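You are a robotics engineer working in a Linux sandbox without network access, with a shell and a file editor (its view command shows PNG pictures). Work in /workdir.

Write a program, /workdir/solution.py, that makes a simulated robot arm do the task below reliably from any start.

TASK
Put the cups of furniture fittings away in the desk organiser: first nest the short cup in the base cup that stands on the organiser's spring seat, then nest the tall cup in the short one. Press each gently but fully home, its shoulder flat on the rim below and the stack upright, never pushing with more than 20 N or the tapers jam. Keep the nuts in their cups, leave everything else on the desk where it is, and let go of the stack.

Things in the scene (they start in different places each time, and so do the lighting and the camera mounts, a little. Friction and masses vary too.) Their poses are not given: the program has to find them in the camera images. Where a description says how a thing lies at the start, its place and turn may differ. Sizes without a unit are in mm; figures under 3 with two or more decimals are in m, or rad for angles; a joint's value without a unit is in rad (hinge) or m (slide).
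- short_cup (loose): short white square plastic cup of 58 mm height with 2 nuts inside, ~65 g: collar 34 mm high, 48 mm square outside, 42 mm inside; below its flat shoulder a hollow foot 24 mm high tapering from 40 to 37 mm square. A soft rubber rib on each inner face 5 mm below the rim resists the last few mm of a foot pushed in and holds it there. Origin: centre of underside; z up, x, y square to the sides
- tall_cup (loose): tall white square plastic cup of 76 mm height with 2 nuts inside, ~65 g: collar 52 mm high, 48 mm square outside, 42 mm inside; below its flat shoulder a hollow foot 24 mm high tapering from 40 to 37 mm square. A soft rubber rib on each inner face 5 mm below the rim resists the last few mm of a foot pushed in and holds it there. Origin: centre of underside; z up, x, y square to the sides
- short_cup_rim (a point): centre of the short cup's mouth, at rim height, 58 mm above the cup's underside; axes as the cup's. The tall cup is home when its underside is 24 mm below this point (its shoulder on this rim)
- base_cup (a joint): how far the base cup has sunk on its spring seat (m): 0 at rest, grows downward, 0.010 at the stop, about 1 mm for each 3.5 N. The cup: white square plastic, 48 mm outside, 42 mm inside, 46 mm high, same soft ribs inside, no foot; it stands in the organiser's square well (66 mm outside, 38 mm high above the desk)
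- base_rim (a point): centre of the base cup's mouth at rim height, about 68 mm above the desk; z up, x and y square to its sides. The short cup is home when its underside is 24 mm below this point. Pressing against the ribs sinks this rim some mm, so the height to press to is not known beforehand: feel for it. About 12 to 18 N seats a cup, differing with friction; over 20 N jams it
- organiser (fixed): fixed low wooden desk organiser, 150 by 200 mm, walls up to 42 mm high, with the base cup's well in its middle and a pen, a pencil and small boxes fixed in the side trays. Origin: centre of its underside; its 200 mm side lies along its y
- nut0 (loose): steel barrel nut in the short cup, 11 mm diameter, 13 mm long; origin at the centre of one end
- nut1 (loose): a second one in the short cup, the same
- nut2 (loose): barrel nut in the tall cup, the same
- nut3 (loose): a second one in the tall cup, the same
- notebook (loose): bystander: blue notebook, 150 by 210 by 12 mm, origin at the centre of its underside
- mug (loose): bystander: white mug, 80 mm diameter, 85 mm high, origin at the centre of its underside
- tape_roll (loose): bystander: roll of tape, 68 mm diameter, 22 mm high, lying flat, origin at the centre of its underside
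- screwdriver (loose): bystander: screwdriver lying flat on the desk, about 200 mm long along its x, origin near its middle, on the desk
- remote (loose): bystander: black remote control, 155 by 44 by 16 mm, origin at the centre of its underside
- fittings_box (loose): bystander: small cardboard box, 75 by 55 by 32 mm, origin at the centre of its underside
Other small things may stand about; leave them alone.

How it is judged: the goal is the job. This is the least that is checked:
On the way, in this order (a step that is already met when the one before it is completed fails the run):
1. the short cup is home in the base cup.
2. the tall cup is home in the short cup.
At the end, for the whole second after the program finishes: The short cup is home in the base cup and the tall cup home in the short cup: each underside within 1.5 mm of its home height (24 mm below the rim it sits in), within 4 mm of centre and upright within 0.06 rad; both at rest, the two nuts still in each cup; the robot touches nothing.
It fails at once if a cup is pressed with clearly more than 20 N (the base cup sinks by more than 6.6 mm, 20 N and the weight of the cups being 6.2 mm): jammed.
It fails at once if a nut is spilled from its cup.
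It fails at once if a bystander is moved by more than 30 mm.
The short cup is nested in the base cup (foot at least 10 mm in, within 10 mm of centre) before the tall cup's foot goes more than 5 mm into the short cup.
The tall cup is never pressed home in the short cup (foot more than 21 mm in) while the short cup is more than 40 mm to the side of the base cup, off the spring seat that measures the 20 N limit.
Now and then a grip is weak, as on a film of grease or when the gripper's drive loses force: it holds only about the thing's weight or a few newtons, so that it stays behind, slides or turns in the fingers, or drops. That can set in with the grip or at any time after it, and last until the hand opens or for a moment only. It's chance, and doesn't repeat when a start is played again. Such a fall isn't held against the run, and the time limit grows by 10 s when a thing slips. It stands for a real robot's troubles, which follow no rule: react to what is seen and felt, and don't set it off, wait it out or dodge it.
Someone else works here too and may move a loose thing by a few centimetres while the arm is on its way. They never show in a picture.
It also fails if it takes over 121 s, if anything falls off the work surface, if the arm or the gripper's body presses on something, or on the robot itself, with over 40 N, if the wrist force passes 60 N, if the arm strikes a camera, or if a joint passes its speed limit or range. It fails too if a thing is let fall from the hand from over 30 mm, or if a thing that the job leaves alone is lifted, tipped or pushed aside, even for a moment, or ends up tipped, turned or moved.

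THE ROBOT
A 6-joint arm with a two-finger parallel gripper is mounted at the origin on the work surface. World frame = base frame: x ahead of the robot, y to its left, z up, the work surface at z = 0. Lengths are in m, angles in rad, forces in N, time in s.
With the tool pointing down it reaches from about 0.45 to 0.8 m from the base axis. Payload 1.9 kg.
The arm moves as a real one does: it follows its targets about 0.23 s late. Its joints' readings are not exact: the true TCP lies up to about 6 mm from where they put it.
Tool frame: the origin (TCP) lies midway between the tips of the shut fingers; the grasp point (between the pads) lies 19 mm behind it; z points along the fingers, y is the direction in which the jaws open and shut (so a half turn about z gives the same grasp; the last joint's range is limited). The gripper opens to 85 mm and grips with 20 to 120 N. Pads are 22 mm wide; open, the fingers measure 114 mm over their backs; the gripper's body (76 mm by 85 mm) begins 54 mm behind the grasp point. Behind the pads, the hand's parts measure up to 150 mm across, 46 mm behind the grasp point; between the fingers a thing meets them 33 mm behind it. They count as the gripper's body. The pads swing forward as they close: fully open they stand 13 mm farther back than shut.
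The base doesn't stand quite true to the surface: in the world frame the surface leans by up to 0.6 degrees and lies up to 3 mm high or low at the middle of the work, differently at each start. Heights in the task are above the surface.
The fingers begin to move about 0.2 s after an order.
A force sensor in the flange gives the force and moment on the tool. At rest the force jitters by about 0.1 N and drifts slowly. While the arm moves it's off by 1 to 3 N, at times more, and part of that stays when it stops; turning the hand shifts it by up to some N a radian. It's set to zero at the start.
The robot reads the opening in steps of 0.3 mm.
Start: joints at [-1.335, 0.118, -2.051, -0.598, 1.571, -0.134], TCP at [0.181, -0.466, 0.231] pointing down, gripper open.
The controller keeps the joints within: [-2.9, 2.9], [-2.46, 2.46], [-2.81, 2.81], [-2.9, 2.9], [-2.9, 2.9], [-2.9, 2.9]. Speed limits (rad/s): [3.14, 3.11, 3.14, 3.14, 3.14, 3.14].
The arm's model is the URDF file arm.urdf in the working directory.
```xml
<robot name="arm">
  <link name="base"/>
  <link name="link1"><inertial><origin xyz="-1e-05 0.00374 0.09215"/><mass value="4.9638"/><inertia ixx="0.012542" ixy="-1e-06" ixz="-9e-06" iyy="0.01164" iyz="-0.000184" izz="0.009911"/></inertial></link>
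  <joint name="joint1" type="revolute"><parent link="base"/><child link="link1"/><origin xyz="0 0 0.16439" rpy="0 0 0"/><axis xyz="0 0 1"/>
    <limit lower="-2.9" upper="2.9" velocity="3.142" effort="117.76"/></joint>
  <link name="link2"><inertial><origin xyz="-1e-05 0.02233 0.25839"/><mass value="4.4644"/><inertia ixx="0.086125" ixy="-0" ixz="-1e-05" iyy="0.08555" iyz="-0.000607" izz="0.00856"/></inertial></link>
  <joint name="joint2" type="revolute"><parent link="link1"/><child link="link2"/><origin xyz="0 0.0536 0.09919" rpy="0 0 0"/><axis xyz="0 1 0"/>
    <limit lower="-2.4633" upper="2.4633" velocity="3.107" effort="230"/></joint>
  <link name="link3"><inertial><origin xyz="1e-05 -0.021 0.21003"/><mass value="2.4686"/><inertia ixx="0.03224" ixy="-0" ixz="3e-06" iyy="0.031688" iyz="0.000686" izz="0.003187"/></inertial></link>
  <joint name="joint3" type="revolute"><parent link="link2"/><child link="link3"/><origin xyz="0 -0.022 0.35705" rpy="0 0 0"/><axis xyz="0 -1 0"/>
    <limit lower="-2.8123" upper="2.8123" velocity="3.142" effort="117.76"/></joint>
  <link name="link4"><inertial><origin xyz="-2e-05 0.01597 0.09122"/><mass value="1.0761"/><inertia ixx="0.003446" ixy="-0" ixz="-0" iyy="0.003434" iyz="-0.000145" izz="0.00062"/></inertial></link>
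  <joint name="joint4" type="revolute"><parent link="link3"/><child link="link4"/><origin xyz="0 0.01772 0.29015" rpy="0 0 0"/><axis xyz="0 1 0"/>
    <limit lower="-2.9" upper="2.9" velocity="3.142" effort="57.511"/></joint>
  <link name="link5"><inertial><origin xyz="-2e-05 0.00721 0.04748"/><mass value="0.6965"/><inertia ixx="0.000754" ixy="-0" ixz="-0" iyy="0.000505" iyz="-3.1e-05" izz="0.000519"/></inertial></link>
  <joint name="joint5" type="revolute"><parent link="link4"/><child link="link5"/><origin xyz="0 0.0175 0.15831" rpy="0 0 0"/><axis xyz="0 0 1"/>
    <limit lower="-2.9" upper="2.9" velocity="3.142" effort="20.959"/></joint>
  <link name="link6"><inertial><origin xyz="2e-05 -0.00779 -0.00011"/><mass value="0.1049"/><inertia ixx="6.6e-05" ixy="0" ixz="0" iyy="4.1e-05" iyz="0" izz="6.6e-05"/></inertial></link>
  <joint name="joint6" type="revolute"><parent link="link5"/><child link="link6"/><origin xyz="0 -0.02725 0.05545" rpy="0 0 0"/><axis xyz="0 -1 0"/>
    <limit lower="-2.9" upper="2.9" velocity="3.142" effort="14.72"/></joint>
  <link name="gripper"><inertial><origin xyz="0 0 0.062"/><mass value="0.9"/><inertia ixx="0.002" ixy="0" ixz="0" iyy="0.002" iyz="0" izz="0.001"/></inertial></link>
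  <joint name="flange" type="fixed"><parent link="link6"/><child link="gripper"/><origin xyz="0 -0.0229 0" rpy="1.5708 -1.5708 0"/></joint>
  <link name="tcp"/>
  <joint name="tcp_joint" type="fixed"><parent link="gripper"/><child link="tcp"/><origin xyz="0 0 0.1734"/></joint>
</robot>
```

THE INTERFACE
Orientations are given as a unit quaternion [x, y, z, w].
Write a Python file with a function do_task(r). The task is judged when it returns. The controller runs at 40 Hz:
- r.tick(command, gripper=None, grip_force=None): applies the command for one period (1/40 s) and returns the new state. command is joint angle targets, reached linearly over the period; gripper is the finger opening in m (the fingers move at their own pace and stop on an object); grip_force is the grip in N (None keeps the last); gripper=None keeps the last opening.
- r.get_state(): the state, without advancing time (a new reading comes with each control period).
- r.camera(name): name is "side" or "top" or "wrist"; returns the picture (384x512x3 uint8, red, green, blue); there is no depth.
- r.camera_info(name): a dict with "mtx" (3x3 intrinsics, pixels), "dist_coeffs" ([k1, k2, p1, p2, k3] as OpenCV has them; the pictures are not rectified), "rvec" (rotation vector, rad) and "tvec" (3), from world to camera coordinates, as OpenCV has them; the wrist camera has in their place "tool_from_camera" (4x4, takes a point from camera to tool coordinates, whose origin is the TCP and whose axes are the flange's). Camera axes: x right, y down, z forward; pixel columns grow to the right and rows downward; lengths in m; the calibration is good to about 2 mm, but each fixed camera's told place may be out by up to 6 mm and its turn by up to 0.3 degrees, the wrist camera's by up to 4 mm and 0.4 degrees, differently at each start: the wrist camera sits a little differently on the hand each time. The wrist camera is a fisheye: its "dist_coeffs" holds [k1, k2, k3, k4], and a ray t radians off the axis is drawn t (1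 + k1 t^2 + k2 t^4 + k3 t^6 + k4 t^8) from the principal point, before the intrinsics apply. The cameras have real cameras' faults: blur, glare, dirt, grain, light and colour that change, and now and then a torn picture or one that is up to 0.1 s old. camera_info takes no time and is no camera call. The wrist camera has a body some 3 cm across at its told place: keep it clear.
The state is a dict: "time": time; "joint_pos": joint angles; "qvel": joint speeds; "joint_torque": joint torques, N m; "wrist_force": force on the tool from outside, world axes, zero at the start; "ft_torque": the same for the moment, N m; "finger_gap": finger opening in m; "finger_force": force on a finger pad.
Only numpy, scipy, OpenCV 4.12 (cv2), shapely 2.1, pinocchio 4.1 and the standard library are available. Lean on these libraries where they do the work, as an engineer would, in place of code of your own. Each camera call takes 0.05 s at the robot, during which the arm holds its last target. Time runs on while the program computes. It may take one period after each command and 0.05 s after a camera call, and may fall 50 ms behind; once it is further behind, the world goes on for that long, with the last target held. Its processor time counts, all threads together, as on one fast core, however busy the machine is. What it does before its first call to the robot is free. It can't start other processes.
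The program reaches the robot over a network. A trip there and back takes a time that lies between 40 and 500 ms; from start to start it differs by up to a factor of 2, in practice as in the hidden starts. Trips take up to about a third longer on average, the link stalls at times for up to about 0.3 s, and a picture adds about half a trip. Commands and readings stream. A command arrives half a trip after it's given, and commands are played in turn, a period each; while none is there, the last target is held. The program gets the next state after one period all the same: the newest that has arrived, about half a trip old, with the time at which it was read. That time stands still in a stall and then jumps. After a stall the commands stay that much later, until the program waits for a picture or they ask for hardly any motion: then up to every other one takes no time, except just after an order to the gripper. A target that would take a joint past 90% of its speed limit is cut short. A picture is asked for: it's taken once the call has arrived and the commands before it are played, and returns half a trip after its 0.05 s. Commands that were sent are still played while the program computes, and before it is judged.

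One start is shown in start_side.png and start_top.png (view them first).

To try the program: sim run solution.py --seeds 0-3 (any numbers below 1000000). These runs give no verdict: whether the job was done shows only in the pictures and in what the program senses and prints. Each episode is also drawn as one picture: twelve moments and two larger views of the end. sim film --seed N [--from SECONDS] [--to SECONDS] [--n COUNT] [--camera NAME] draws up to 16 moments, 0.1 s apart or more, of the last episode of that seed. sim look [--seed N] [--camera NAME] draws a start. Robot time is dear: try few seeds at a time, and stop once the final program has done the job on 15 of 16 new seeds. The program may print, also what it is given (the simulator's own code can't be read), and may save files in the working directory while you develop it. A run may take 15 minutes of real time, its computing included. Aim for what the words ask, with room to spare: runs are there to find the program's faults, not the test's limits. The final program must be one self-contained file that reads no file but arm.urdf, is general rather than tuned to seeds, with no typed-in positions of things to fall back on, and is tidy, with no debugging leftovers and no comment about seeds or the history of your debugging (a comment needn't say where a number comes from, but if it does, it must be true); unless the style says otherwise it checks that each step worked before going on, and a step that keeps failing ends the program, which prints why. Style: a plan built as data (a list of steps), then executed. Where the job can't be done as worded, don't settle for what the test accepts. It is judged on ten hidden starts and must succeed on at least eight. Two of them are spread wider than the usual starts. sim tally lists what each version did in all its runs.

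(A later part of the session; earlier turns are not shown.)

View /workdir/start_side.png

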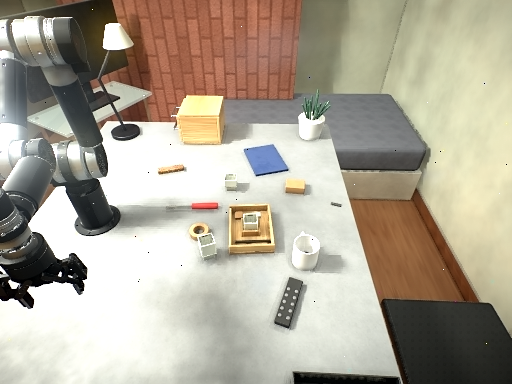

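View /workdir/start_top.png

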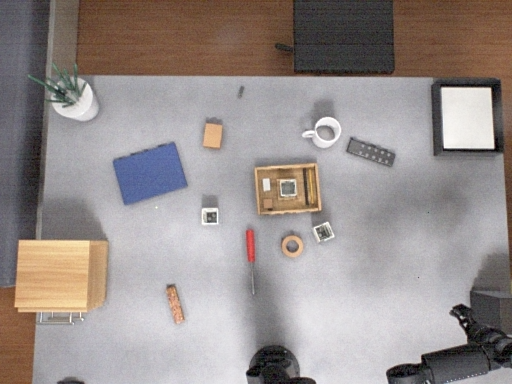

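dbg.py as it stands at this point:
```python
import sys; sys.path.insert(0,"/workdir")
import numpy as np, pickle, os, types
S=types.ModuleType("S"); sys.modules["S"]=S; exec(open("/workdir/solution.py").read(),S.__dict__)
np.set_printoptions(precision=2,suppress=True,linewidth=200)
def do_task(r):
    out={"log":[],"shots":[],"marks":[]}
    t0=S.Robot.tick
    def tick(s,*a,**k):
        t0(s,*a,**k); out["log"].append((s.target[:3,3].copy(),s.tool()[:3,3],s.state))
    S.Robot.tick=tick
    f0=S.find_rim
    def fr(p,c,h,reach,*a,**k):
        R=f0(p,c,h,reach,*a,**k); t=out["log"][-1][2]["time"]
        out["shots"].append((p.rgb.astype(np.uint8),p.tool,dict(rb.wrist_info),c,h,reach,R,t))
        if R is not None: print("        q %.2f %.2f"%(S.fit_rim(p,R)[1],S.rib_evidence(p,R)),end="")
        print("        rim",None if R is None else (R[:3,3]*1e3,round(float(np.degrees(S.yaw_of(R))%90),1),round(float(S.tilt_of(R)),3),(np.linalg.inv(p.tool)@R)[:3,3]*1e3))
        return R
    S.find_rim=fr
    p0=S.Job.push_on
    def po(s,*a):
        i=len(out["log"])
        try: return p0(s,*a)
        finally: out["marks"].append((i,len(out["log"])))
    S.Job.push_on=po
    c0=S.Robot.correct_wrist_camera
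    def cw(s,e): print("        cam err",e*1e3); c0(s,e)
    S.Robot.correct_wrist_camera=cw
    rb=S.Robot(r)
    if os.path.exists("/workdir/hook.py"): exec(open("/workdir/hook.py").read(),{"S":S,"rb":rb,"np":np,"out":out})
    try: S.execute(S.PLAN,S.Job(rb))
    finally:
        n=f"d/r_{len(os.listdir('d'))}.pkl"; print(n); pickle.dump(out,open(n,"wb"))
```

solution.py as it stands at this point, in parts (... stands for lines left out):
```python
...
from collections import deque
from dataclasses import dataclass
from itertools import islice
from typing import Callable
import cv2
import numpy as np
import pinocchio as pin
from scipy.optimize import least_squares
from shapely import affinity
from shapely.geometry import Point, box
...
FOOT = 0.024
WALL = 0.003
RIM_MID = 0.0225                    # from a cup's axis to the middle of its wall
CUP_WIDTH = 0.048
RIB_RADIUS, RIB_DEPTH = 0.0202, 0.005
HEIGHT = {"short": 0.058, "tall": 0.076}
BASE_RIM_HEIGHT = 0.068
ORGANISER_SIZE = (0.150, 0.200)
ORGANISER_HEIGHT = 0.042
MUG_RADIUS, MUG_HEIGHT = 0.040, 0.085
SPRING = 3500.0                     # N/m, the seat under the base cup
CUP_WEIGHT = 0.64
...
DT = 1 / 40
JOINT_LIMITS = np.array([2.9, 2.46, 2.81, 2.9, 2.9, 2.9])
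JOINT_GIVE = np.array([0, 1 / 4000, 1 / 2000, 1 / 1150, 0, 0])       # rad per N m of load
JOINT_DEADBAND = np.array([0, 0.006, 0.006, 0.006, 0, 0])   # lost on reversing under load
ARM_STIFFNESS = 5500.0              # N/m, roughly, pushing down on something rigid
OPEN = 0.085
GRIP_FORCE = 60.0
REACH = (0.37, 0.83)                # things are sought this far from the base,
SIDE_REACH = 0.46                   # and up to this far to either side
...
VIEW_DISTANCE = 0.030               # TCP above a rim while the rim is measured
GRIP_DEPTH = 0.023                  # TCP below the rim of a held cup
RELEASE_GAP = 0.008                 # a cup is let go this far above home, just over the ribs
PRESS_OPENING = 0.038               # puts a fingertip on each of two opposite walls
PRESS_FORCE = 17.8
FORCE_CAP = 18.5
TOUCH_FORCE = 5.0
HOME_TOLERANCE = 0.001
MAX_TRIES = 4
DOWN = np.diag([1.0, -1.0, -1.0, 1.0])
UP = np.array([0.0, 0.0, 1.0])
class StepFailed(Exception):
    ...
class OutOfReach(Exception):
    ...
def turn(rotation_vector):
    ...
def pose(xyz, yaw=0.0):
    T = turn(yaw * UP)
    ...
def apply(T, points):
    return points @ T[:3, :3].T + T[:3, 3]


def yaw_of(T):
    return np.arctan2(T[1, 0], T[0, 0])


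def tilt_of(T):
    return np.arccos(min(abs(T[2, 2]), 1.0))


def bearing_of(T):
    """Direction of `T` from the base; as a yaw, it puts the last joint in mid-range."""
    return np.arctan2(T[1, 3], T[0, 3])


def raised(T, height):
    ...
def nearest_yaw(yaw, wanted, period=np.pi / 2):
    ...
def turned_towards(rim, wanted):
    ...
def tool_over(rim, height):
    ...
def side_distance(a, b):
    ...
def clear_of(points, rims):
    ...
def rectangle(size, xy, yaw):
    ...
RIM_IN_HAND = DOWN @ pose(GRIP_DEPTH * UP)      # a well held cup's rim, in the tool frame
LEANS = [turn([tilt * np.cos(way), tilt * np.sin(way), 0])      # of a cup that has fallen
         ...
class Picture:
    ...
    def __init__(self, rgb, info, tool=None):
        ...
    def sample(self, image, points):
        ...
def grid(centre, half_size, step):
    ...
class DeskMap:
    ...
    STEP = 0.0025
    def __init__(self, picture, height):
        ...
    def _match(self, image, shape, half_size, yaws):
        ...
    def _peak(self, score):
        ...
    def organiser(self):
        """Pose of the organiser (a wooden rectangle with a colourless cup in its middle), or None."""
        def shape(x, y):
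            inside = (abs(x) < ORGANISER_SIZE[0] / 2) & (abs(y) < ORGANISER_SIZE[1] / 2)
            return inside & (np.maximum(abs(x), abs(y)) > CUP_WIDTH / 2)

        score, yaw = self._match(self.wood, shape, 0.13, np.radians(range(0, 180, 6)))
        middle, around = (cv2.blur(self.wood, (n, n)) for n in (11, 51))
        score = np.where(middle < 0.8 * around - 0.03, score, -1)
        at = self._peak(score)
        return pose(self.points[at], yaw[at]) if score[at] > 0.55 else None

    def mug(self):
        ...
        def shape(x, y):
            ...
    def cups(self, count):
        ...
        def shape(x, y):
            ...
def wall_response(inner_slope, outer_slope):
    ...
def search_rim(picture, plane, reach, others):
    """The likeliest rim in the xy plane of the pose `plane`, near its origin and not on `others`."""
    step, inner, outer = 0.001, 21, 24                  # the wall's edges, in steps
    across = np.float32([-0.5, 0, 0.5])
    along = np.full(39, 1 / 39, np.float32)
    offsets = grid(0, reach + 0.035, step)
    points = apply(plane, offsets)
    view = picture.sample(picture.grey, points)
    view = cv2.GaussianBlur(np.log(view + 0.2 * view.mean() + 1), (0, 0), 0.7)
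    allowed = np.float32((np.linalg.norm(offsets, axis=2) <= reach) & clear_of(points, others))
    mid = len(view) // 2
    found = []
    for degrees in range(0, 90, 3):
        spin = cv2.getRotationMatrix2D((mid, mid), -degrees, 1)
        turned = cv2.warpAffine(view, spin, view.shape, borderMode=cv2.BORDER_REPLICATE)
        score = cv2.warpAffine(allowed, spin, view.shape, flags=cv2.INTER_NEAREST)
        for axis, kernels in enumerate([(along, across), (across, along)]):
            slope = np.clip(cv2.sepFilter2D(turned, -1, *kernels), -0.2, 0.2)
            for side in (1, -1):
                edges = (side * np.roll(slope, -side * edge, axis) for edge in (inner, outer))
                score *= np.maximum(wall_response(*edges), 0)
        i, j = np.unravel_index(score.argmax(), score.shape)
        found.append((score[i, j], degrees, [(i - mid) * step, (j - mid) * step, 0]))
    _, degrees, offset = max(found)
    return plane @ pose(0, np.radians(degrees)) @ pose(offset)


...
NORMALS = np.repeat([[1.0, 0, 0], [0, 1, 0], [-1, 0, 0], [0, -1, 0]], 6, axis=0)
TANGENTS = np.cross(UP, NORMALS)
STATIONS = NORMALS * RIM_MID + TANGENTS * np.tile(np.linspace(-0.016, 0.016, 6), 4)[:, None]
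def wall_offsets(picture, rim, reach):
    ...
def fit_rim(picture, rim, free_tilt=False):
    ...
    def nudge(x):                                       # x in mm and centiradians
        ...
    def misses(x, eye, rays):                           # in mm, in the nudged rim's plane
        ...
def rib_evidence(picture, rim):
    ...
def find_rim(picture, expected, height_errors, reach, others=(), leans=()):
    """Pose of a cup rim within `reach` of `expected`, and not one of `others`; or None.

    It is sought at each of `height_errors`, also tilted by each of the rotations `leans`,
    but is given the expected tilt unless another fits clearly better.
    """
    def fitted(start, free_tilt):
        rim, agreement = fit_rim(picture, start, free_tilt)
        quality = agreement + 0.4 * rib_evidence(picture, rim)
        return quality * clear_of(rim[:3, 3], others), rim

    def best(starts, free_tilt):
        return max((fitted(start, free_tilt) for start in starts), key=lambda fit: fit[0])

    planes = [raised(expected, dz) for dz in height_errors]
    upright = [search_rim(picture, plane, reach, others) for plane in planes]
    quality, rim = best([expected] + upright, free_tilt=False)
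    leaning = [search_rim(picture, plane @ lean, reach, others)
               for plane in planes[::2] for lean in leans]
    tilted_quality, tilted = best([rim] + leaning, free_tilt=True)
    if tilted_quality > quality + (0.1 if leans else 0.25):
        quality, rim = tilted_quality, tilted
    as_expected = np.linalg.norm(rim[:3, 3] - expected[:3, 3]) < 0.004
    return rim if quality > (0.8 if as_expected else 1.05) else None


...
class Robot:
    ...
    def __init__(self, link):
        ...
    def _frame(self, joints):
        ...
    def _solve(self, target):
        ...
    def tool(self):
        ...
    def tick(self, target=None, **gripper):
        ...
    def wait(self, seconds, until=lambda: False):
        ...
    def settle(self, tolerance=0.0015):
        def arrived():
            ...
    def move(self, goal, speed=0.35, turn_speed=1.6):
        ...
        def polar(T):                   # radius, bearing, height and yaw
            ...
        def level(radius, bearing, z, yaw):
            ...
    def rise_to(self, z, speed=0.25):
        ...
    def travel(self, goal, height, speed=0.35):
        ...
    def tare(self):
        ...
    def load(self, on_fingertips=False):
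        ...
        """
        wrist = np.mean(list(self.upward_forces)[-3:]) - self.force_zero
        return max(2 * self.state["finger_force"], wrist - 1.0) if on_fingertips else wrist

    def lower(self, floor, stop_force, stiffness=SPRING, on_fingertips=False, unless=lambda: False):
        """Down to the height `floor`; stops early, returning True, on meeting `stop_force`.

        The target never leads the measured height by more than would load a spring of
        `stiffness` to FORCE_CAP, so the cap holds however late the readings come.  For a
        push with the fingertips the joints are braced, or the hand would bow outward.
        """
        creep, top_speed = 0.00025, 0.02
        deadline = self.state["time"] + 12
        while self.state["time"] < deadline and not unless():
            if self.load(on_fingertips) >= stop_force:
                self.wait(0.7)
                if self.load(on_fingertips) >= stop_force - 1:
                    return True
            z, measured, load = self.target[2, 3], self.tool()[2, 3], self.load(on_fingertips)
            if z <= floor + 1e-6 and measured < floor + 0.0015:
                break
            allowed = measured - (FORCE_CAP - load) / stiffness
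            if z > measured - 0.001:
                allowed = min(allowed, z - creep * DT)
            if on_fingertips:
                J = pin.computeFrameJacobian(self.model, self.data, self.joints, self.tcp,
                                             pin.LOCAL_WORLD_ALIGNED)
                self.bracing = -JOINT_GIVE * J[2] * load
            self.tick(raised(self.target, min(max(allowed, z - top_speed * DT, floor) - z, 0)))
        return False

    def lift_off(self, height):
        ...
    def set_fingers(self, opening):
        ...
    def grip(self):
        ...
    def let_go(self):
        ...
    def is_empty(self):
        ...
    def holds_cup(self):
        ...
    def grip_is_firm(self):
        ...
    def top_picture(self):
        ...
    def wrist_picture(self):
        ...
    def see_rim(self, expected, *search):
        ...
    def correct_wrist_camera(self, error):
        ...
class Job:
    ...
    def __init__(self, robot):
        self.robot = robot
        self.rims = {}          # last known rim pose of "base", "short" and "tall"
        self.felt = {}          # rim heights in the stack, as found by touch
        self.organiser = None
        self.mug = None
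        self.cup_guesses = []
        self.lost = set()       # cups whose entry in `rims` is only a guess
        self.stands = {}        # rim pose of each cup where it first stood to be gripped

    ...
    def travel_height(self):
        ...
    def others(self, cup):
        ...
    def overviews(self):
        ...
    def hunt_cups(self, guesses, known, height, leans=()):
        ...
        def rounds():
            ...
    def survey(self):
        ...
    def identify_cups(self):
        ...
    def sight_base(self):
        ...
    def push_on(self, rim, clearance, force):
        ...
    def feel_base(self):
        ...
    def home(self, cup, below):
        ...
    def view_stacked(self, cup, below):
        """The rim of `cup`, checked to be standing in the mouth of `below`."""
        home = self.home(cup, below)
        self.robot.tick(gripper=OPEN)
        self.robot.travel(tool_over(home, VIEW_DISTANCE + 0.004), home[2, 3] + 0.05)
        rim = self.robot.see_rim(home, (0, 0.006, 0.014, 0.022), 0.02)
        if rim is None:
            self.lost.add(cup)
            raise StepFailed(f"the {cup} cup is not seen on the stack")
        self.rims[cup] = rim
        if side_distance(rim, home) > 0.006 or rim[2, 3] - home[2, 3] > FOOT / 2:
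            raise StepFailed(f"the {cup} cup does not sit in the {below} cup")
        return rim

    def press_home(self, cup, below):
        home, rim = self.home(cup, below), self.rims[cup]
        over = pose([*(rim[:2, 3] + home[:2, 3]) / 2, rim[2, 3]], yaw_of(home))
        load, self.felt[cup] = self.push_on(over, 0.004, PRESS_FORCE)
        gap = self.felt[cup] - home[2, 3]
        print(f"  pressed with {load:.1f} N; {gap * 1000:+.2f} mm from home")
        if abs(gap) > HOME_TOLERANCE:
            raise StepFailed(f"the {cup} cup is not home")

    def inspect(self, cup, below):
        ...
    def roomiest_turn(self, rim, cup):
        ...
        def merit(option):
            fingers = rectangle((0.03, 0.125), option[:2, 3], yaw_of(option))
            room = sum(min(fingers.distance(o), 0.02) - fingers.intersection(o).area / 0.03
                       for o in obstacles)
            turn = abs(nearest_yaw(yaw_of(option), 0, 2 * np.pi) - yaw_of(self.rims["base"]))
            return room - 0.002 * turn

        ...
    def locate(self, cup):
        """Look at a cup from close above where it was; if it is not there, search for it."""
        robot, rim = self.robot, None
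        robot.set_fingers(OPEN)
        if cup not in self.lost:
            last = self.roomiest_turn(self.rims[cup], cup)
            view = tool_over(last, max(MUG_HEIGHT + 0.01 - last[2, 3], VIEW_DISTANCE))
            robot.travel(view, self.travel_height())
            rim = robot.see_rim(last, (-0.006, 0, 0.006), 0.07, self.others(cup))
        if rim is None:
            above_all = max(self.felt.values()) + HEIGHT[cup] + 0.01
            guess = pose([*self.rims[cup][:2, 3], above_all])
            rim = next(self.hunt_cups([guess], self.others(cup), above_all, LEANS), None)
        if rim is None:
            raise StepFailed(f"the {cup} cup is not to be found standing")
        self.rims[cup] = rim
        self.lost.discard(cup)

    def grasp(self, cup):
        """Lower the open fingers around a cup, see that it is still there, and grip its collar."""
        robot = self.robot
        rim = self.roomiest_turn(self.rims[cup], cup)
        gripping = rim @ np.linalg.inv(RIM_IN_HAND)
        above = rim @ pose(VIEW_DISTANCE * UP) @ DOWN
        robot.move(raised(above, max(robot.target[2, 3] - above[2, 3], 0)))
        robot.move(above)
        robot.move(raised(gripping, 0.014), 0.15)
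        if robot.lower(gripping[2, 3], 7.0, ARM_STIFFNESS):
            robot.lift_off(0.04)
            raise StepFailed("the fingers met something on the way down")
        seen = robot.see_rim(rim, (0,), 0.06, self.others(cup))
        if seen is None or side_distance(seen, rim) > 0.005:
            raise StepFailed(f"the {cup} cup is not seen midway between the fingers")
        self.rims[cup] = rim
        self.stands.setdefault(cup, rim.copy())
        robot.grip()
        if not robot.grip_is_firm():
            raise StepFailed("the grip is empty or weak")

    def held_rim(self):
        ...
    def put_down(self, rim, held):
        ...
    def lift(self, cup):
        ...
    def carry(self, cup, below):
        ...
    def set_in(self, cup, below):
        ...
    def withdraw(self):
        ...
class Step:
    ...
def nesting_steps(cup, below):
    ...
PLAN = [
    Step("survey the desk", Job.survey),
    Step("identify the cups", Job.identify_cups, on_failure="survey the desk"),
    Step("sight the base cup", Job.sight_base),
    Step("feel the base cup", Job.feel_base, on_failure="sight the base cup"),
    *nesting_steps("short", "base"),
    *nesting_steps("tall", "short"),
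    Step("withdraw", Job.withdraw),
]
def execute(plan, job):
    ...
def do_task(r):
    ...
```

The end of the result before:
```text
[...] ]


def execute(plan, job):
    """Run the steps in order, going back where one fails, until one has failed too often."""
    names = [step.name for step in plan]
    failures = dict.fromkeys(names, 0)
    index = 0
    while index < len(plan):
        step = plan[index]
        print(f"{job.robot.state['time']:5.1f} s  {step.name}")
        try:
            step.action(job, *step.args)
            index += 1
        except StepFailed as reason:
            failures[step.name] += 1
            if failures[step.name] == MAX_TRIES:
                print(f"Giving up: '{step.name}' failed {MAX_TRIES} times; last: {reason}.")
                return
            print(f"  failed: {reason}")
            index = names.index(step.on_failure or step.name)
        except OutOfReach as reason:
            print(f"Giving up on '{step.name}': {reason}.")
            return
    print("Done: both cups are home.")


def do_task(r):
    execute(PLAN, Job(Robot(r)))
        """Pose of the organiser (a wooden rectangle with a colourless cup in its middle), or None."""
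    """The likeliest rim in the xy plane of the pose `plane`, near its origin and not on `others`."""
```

```bash
cd /workdir; python3 - <<'E'
s=open('solution.py').read()
def rep(a,b,n=1):
    global s
    assert s.count(a)==n,(s.count(a),a); s=s.replace(a,b)
rep('''def tilt_of(T):
    return np.arccos(min(abs(T[2, 2]), 1.0))


''','')
rep("(a wooden rectangle with a colourless cup in its middle), or None.","(a wooden rectangle around a colourless cup), or None.")
rep("The likeliest rim in the xy plane of the pose `plane`, near its origin and not on `others`.","The likeliest rim in the xy plane of the pose `plane`, near its origin, bar `others`.")
rep("else 1.05)","else 1.0)")
rep("""            allowed = measured - (FORCE_CAP - load) / stiffness
            if z > measured - 0.001:
                allowed = min(allowed, z - creep * DT)
""","""            allowed = min(measured - (FORCE_CAP - load) / stiffness, z - creep * DT)
""")
rep("min(max(allowed, z - top_speed * DT, floor) - z, 0)","max(allowed, z - top_speed * DT, min(floor, z)) - z")
rep("""        The target never leads the measured height by more than would load a spring of
        `stiffness` to FORCE_CAP, so the cap holds however late the readings come.  For a
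        push with the fingertips the joints are braced, or the hand would bow outward.
""","""        Apart from a slow creep, the target leads the measured height by no more than would
        load a spring of `stiffness` to FORCE_CAP, so late readings do not raise the force.
        For a push with the fingertips the joints are braced, or the hand would bow outward.
""")
rep("""            turn = abs(nearest_yaw(yaw_of(option), 0, 2 * np.pi) - yaw_of(self.rims["base"]))
            return room - 0.002 * turn
""","""            return room - 0.002 * abs(yaw_of(option) - yaw_of(self.rims["base"]))
""")
rep("""            rim = next(self.hunt_cups([guess], self.others(cup), above_all, LEANS), None)
""","""            leans = LEANS if cup in self.lost else ()
            rim = next(self.hunt_cups([guess], self.others(cup), above_all, leans), None)
""")
rep("""        if seen is None or side_distance(seen, rim) > 0.005:
            raise StepFailed(f"the {cup} cup is not seen midway between the fingers")
        self.rims[cup] = rim
        self.stands.setdefault(cup, rim.copy())
""","""        if seen is None and cup not in self.hard_to_see:
            self.hard_to_see.add(cup)
            raise StepFailed(f"the {cup} cup is not seen between the fingers")
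        if seen is not None and side_distance(seen, rim) > 0.005:
            raise StepFailed(f"the {cup} cup has moved")
        self.rims[cup] = rim
        self.stands.setdefault(cup, pose(rim[:3, 3], yaw_of(rim)))
""")
rep("""        self.stands = {} ""","""        self.hard_to_see = set()    # cups not made out up close; from then on the grip is the check
        self.stands = {} """)
rep("self.robot.see_rim(home, (0, 0.006, 0.014, 0.022), 0.02)","self.robot.see_rim(raised(home, 0.003), (-0.003, 0.003, 0.011, 0.019), 0.02)")
rep('''    def press_home(self, cup, below):
''','''    def press_home(self, cup, below):
        """Press with nearly all the force allowed, and judge the seat by the height reached."""
''')
open('solution.py','w').write(s)
E
sed -i 's/^np.set_printoptions/S.tilt_of=lambda T: np.arccos(min(abs(T[2,2]),1))\n&/' dbg.py
sed -n '/^class Robot/,/def travel_height/p' solution.py; awk 'length>100' solution.py
sim run solution.py --seeds 100-105 > o1.txt; grep -vE " s  |printed|drawn" o1.txt
```

```text
class Robot:
    """Straight-line moves, force-limited descents, the gripper and the cameras."""

    def __init__(self, link):
        self.link = link
        self.model = pin.buildModelFromUrdf("arm.urdf")
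        self.data = self.model.createData()
        self.tcp = self.model.getFrameId("tcp")
        self.wrist_info = dict(link.camera_info("wrist"))
        self.state = link.get_state()
        self.joints = np.array(self.state["joint_pos"], float)
        self.target = self.tool()
        self.bracing = np.zeros(6)      # added to the joint targets while pushing
        self.upward_forces = deque([self.state["wrist_force"][2]], maxlen=8)
        self.force_zero = 0.0
        self.last_held_at = self.target

    def _frame(self, joints):
        pin.framesForwardKinematics(self.model, self.data, np.asarray(joints, float))
        return self.data.oMf[self.tcp]

    def _solve(self, target):
        joints = self.joints.copy()
        for _ in range(30):
            error = pin.log6(self._frame(joints).actInv(pin.SE3(target))).vector
            if np.linalg.norm(error) < 1e-6 and np.all(abs(joints) < JOINT_LIMITS):
                return joints
            J = pin.computeFrameJacobian(self.model, self.data, joints, self.tcp)
            joints += np.linalg.solve(J.T @ J + 1e-6 * np.eye(6), J.T @ error)
        raise OutOfReach(f"the arm cannot reach {target[:3, 3].round(3)}")

    def tool(self):
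        """The tool's pose by the newest joint readings."""
        return self._frame(self.state["joint_pos"]).homogeneous.copy()

    def tick(self, target=None, **gripper):
        if target is not None:
            self.joints, self.target = self._solve(target), target
        self.state = self.link.tick(self.joints + self.bracing, **gripper)
        self.upward_forces.append(self.state["wrist_force"][2])
        if self.holds_cup():
            self.last_held_at = self.tool()

    def wait(self, seconds, until=lambda: False):
        for _ in range(round(seconds / DT)):
            if until():
                return True
            self.tick()
        return False

    def settle(self, tolerance=0.0015):
        def arrived():
            error = pin.log6(pin.SE3(np.linalg.inv(self.target) @ self.tool()))
            return (np.linalg.norm(error.linear) < tolerance
                    and np.linalg.norm(error.angular) < 6 * tolerance)
        self.wait(2.5, arrived)

    def move(self, goal, speed=0.35, turn_speed=1.6):
        """To `goal` on an arc about the base, starting and stopping smoothly; speeds are peaks."""
        def polar(T):                   # radius, bearing, height and yaw
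            yaw = nearest_yaw(yaw_of(T), bearing_of(T), 2 * np.pi)
            return np.array([np.linalg.norm(T[:2, 3]), bearing_of(T), T[2, 3], yaw])

        def level(radius, bearing, z, yaw):
            return pose([radius * np.cos(bearing), radius * np.sin(bearing), z], yaw)

        a, b = polar(self.target), polar(goal)
        start = np.linalg.inv(level(*a)) @ self.target
        lean = pin.log3((np.linalg.inv(level(*b) @ start) @ goal)[:3, :3])
        length = np.linalg.norm(goal[:3, 3] - self.target[:3, 3])
        angle = abs(b[3] - a[3]) + 2 * np.linalg.norm(lean)
        seconds = max(1.5 * length / speed, 1.5 * angle / turn_speed, 2.2 * length ** 0.5, DT)
        for u in np.linspace(0, 1, int(np.ceil(seconds / DT)) + 1)[1:]:
            u = u * u * (3 - 2 * u)
            self.tick(level(*(a + u * (b - a))) @ start @ turn(u * lean))

    def rise_to(self, z, speed=0.25):
        if z > self.target[2, 3]:
            self.move(raised(self.target, z - self.target[2, 3]), speed)

    def travel(self, goal, height, speed=0.35):
        """Up, across and down to `goal`; a long way across is not made below `height`."""
        far = side_distance(goal, self.target) > 0.02
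        height = max(height, goal[2, 3]) if far else goal[2, 3]
        self.rise_to(height)
        self.move(raised(goal, height - goal[2, 3]), speed)
        self.move(goal, speed)

    def tare(self):
        self.settle(0.0006)
        self.wait(0.15)
        self.force_zero = np.mean(self.upward_forces)

    def load(self, on_fingertips=False):
        """The upward force on the hand.

        When the fingertips bear it, the pads read it without the wrist sensor's drift,
        and the wrist sensor is only a guard.
        """
        wrist = np.mean(list(self.upward_forces)[-3:]) - self.force_zero
        return max(2 * self.state["finger_force"], wrist - 1.0) if on_fingertips else wrist

    def lower(self, floor, stop_force, stiffness=SPRING, on_fingertips=False, unless=lambda: False):
        """Down to the height `floor`; stops early, returning True, on meeting `stop_force`.

        Apart from a slow creep, the target leads the measured height by no more than would
        load a spring of `stiffness` to FORCE_CAP, so late readings do not raise the force.
        For a push with the fingertips the joints are braced, or the hand would bow outward.
        """
        creep, top_speed = 0.00025, 0.02
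        deadline = self.state["time"] + 12
        while self.state["time"] < deadline and not unless():
            if self.load(on_fingertips) >= stop_force:
                self.wait(0.7)
                if self.load(on_fingertips) >= stop_force - 1:
                    return True
            z, measured, load = self.target[2, 3], self.tool()[2, 3], self.load(on_fingertips)
            if z <= floor + 1e-6 and measured < floor + 0.0015:
                break
            allowed = min(measured - (FORCE_CAP - load) / stiffness, z - creep * DT)
            if on_fingertips:
                J = pin.computeFrameJacobian(self.model, self.data, self.joints, self.tcp,
                                             pin.LOCAL_WORLD_ALIGNED)
                self.bracing = -JOINT_GIVE * J[2] * load
            self.tick(raised(self.target, max(allowed, z - top_speed * DT, min(floor, z)) - z))
        return False

    def lift_off(self, height):
        """Straight up from a push, taking up the joints' deadband so as not to drag sideways."""
        start, braced = self.target, self.bracing
        slack = JOINT_DEADBAND * np.sign(self._solve(raised(start, height)) - self.joints)
        for u in np.linspace(0, 1, 25)[1:]:
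            self.bracing = braced * max(1 - 2 * u, 0) + slack * min(6 * u, 1, 4 * (1 - u))
            self.tick(raised(start, height * u * u * (3 - 2 * u)))

    def set_fingers(self, opening):
        self.tick(gripper=opening, grip_force=GRIP_FORCE)
        if not self.wait(2.5, lambda: abs(self.state["finger_gap"] - opening) < 0.002):
            raise StepFailed("the fingers are blocked")

    def grip(self):
        """Close on a cup, slowly at the last, since the pads also swing downward."""
        self.tick(gripper=CUP_WIDTH + 0.005, grip_force=GRIP_FORCE)
        self.wait(0.2)
        for opening in np.linspace(CUP_WIDTH + 0.005, CUP_WIDTH - 0.004, 12):
            self.tick(gripper=opening)
        self.tick(gripper=0.0)
        self.wait(1.5, self.grip_is_firm)
        self.wait(0.1)

    def let_go(self):
        """Open the hand; if it has shut on nothing, first draw it out of the cup it lost."""
        if self.is_empty():
            self.rise_to(self.target[2, 3] + 0.03)
            self.settle(0.005)
        self.set_fingers(OPEN)

    def is_empty(self):
        return self.state["finger_gap"] < CUP_WIDTH - 0.005

    def holds_cup(self):
        return abs(self.state["finger_gap"] - CUP_WIDTH) < 0.004

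    def grip_is_firm(self):
        return self.holds_cup() and self.state["finger_force"] > GRIP_FORCE / 2

    def top_picture(self):
        return Picture(self.link.camera("top"), self.link.camera_info("top"))

    def wrist_picture(self):
        self.settle()
        rgb = self.link.camera("wrist")
        self.state = self.link.get_state()
        self.force_zero = self.state["wrist_force"][2]
        return Picture(rgb, self.wrist_info, self.tool())

    def see_rim(self, expected, *search):
        """The rim near the pose `expected`, its x axis turned like the tool's, or None."""
        for _ in range(2):
            rim = find_rim(self.wrist_picture(), expected, *search)
            if rim is not None:
                return turned_towards(rim, yaw_of(self.target))
        return None

    def correct_wrist_camera(self, error):
        """Take out `error`, by which the camera sees things displaced in the tool frame."""
        self.wrist_info["tool_from_camera"] = pose(-error) @ self.wrist_info["tool_from_camera"]


# ----------------------------------------------------------------------- job

class Job:
    """What is known of the desk, and the steps that the plan is made of."""

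    def __init__(self, robot):
        self.robot = robot
        self.rims = {}          # last known rim pose of "base", "short" and "tall"
        self.felt = {}          # rim heights in the stack, as found by touch
        self.organiser = None
        self.mug = None
        self.cup_guesses = []
        self.lost = set()       # cups whose entry in `rims` is only a guess
        self.hard_to_see = set()    # cups not made out up close; from then on the grip is the check
        self.stands = {}        # rim pose of each cup where it first stood to be gripped

    # Finding things.

    def travel_height(self):
seed 100: ran (72.13 s, 1.83 s of it while the program computed)
  peaks (forces smoothed over 0.04 s; joint_speed as a share of its limit): {'wrist_N': 18.48, 'joint_speed': 0.49}
      pressed with 17.7 N; -0.02 mm from home
      rim seen 0.4 mm off centre
      pressed with 17.9 N; -0.02 mm from home
      rim seen 0.7 mm off centre
    Done: both cups are home.
seed 101: ran (78.15 s, 1.81 s of it while the program computed)
  peaks (forces smoothed over 0.04 s; joint_speed as a share of its limit): {'wrist_N': 18.44, 'joint_speed': 0.6}
      pressed with 17.7 N; +0.05 mm from home
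      rim seen 0.2 mm off centre
      pressed with 18.3 N; +0.08 mm from home
      rim seen 0.4 mm off centre
    Done: both cups are home.
seed 102: ran (67.26 s, 1.86 s of it while the program computed)
  peaks (forces smoothed over 0.04 s; joint_speed as a share of its limit): {'wrist_N': 18.27, 'joint_speed': 0.48}
      pressed with 18.2 N; -0.08 mm from home
      rim seen 0.1 mm off centre
      pressed with 18.0 N; -0.04 mm from home
      rim seen 0.4 mm off centre
    Done: both cups are home.
seed 103: ran (69.09 s, 2.31 s of it while the program computed)
  peaks (forces smoothed over 0.04 s; joint_speed as a share of its limit): {'wrist_N': 18.99, 'joint_speed': 0.49}
      pressed with 18.3 N; -0.07 mm from home
      rim seen 0.2 mm off centre
      pressed with 18.1 N; -0.10 mm from home
      rim seen 0.2 mm off centre
    Done: both cups are home.
seed 104: ran (80.04 s, 1.84 s of it while the program computed)
  peaks (forces smoothed over 0.04 s; joint_speed as a share of its limit): {'wrist_N': 18.15, 'joint_speed': 0.51}
      pressed with 17.8 N; -0.04 mm from home
      rim seen 0.3 mm off centre
      pressed with 18.1 N; -0.04 mm from home
      rim seen 0.2 mm off centre
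    Done: both cups are home.
seed 105: ran (78.18 s, 1.78 s of it while the program computed)
  peaks (forces smoothed over 0.04 s; joint_speed as a share of its limit): {'wrist_N': 18.34, 'joint_speed': 0.48}
      pressed with 17.8 N; -0.01 mm from home
      rim seen 0.1 mm off centre
      pressed with 18.2 N; -0.18 mm from home
      rim seen 0.2 mm off centre
    Done: both cups are home.
6 run
```

```bash
cd /workdir; sed -i 's/"""Straight-line moves, force-limited/"""Smooth moves, force-limited/' solution.py; sim run solution.py --seeds 106-115 > o2.txt; grep -vE " s  |printed|drawn" o2.txt
```

View /workdir/pics/film_27_103.png

```text
seed 106: ran (74.09 s, 1.77 s of it while the program computed)
  peaks (forces smoothed over 0.04 s; joint_speed as a share of its limit): {'wrist_N': 18.85, 'joint_speed': 0.48}
      pressed with 18.1 N; +0.00 mm from home
      rim seen 0.2 mm off centre
      pressed with 18.0 N; -0.04 mm from home
      rim seen 0.1 mm off centre
    Done: both cups are home.
seed 107: ran (69.81 s, 1.8 s of it while the program computed)
  peaks (forces smoothed over 0.04 s; joint_speed as a share of its limit): {'wrist_N': 18.33, 'joint_speed': 0.57}
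      pressed with 18.1 N; -0.02 mm from home
      rim seen 0.3 mm off centre
      pressed with 18.1 N; +0.09 mm from home
      rim seen 0.1 mm off centre
    Done: both cups are home.
seed 108: ran (87.68 s, 2.01 s of it while the program computed)
  peaks (forces smoothed over 0.04 s; joint_speed as a share of its limit): {'wrist_N': 19.13, 'joint_speed': 0.49}
      pressed with 18.1 N; +0.55 mm from home
      rim seen 0.2 mm off centre
      failed: the grip is weak or the tall cup slips in it
      pressed with 18.0 N; +0.34 mm from home
      rim seen 0.1 mm off centre
    Done: both cups are home.
seed 109: ran (79.57 s, 1.81 s of it while the program computed)
  peaks (forces smoothed over 0.04 s; joint_speed as a share of its limit): {'wrist_N': 18.38, 'joint_speed': 0.48}
      pressed with 18.3 N; -0.12 mm from home
      rim seen 0.1 mm off centre
      pressed with 18.3 N; -0.01 mm from home
      rim seen 0.3 mm off centre
    Done: both cups are home.
seed 110: ran (78.01 s, 1.73 s of it while the program computed)
  peaks (forces smoothed over 0.04 s; joint_speed as a share of its limit): {'wrist_N': 18.49, 'joint_speed': 0.46}
      pressed with 18.1 N; +0.20 mm from home
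      rim seen 0.3 mm off centre
      pressed with 18.2 N; -0.00 mm from home
      rim seen 0.2 mm off centre
    Done: both cups are home.
seed 111: ran (75.63 s, 1.72 s of it while the program computed)
  peaks (forces smoothed over 0.04 s; joint_speed as a share of its limit): {'wrist_N': 18.49, 'joint_speed': 0.51}
      pressed with 18.2 N; +0.44 mm from home
      rim seen 0.3 mm off centre
      pressed with 18.0 N; +0.04 mm from home
      rim seen 0.3 mm off centre
    Done: both cups are home.
seed 112: ran (76.27 s, 1.79 s of it while the program computed)
  peaks (forces smoothed over 0.04 s; joint_speed as a share of its limit): {'wrist_N': 18.44, 'joint_speed': 0.48}
      pressed with 18.2 N; -0.02 mm from home
      rim seen 0.2 mm off centre
      pressed with 18.1 N; +0.14 mm from home
      rim seen 0.6 mm off centre
    Done: both cups are home.
seed 113: ran (87.43 s, 2.1 s of it while the program computed)
  peaks (forces smoothed over 0.04 s; joint_speed as a share of its limit): {'wrist_N': 18.01, 'joint_speed': 0.49}
      failed: the grip is weak or the short cup slips in it
      pressed with 17.9 N; +0.12 mm from home
      rim seen 0.1 mm off centre
      failed: the grip is weak or the tall cup slips in it
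      pressed with 17.8 N; +0.04 mm from home
      rim seen 0.3 mm off centre
    Done: both cups are home.
seed 114: ran (79.5 s, 1.93 s of it while the program computed)
  peaks (forces smoothed over 0.04 s; joint_speed as a share of its limit): {'wrist_N': 18.49, 'joint_speed': 0.49}
      pressed with 18.1 N; +0.03 mm from home
      rim seen 0.3 mm off centre
      failed: the grip is weak or the tall cup slips in it
      pressed with 18.1 N; +0.02 mm from home
      rim seen 0.6 mm off centre
    Done: both cups are home.
seed 115: ran (69.77 s, 1.75 s of it while the program computed)
  peaks (forces smoothed over 0.04 s; joint_speed as a share of its limit): {'wrist_N': 18.63, 'joint_speed': 0.52}
      pressed with 18.0 N; +0.22 mm from home
      rim seen 0.2 mm off centre
      pressed with 18.1 N; -0.09 mm from home
      rim seen 0.3 mm off centre
    Done: both cups are home.
10 run
```

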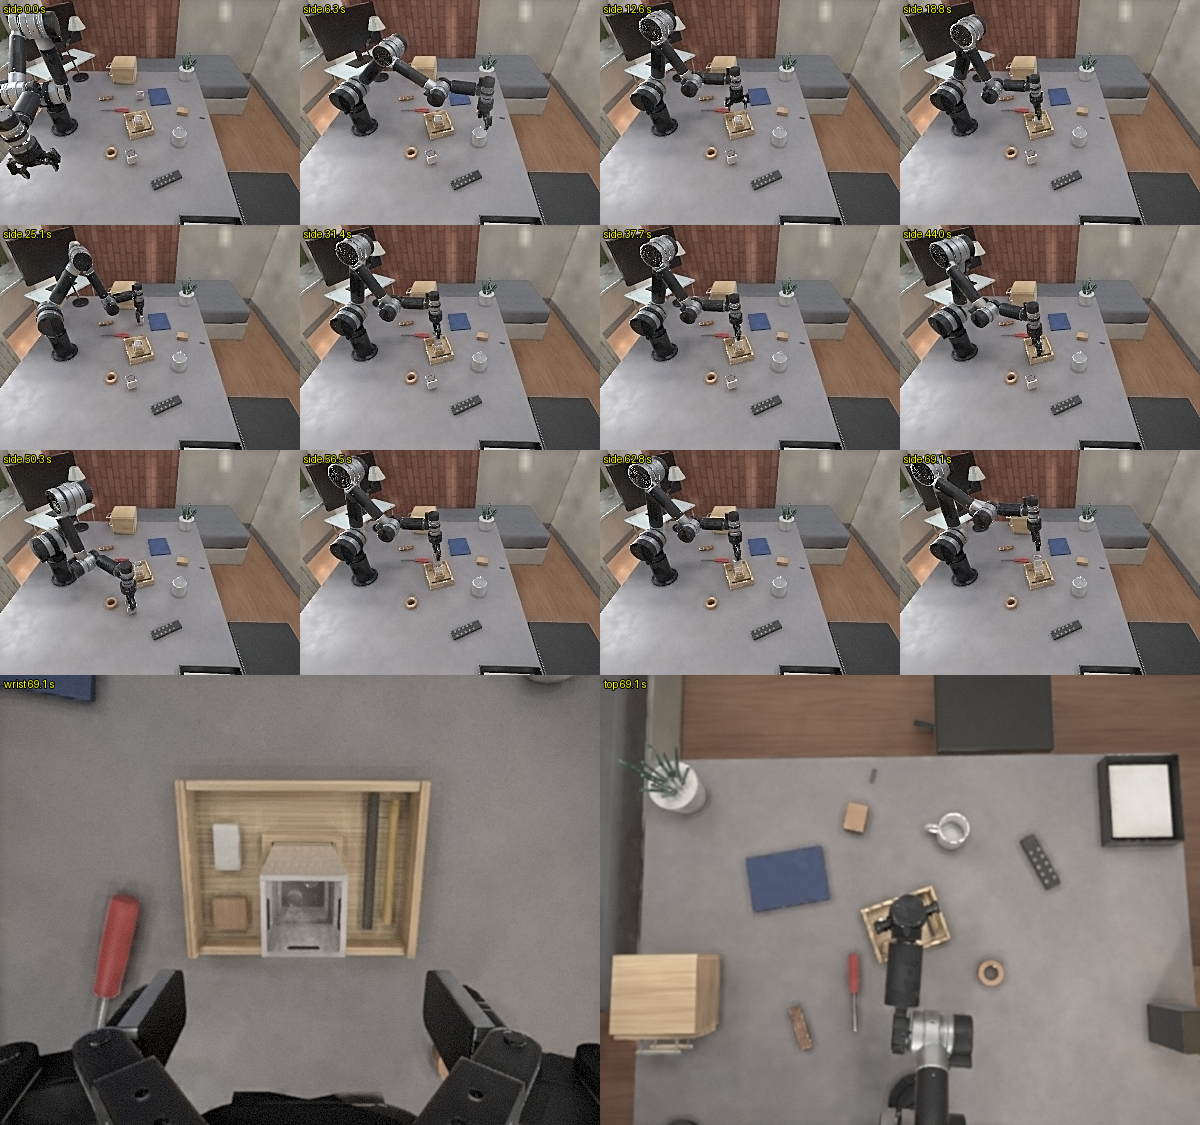

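```bash
cd /workdir; python3 -c "
import cv2,glob,numpy as np
T=[]
for s in range(100,116):
    im=cv2.imread(glob.glob(f'pics/film_*_{s}.png')[0])[700:1060,80:520]; im=np.clip(im*(245/np.percentile(im,99.7)),0,255).astype(np.uint8); cv2.putText(im,str(s),(5,20),0,.6,(0,255,255)); T.append(im)
cv2.imwrite('m.png',np.vstack([np.hstack(T[i:i+4]) for i in range(0,16,4)]))"; sim tally; grep -n "open(\|seed\|debug" solution.py
```

View /workdir/m.png

```text
version 1, e0.py: 1 runs, on seeds 1; peak wrist force 0 N, highest fall 0 mm, largest shift of a thing to be left alone 0 mm
version 2, e1.py: 3 runs, on seeds 1,3,5; peak wrist force 2 N, highest fall 0 mm, largest shift of a thing to be left alone 0 mm
version 3, e2.py: 1 runs, on seeds 3; peak wrist force 17 N, highest fall 1 mm, largest shift of a thing to be left alone 0 mm
version 4, e3.py: 1 runs, on seeds 3; peak wrist force 18 N, highest fall 1 mm, largest shift of a thing to be left alone 0 mm
version 5, dbg.py: 4 runs, on seeds 1-3,11; peak wrist force 72 N, highest fall 1 mm, largest shift of a thing to be left alone 0 mm
version 6, dbg.py: 8 runs, on seeds 11,13,36-39; peak wrist force 57 N, highest fall 3 mm, largest shift of a thing to be left alone 0 mm
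version 7, e4.py: 3 runs, on seeds 1-2,13; peak wrist force 1 N, highest fall 0 mm, largest shift of a thing to be left alone 0 mm
version 8, solution.py: 6 runs, on seeds 100-105; peak wrist force 19 N, highest fall 2 mm, largest shift of a thing to be left alone 0 mm
version 9, solution.py as it stands: 10 runs, on seeds 106-115; peak wrist force 19 N, highest fall 2 mm, largest shift of a thing to be left alone 0 mm
```

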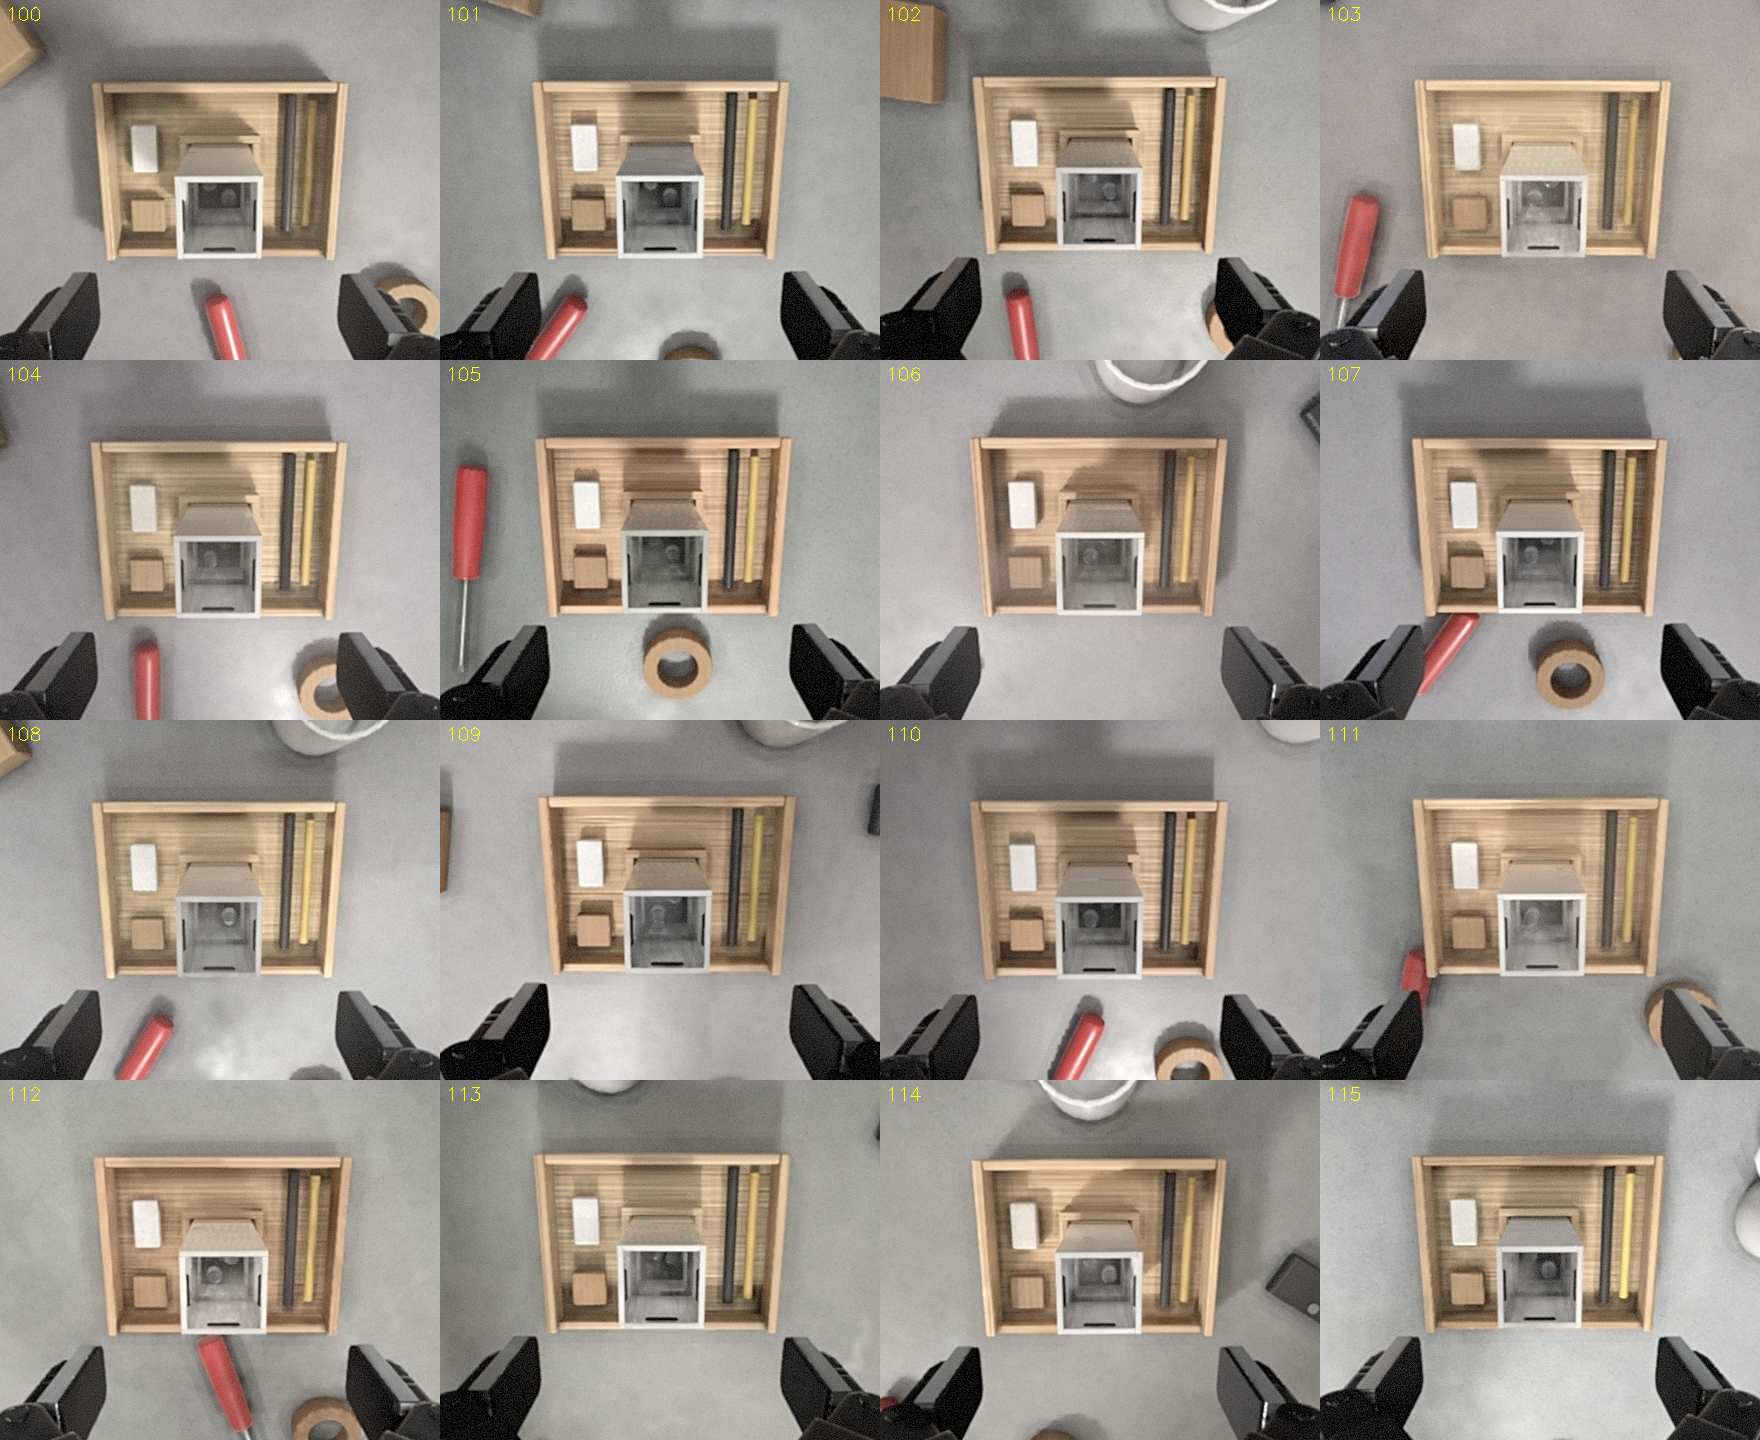

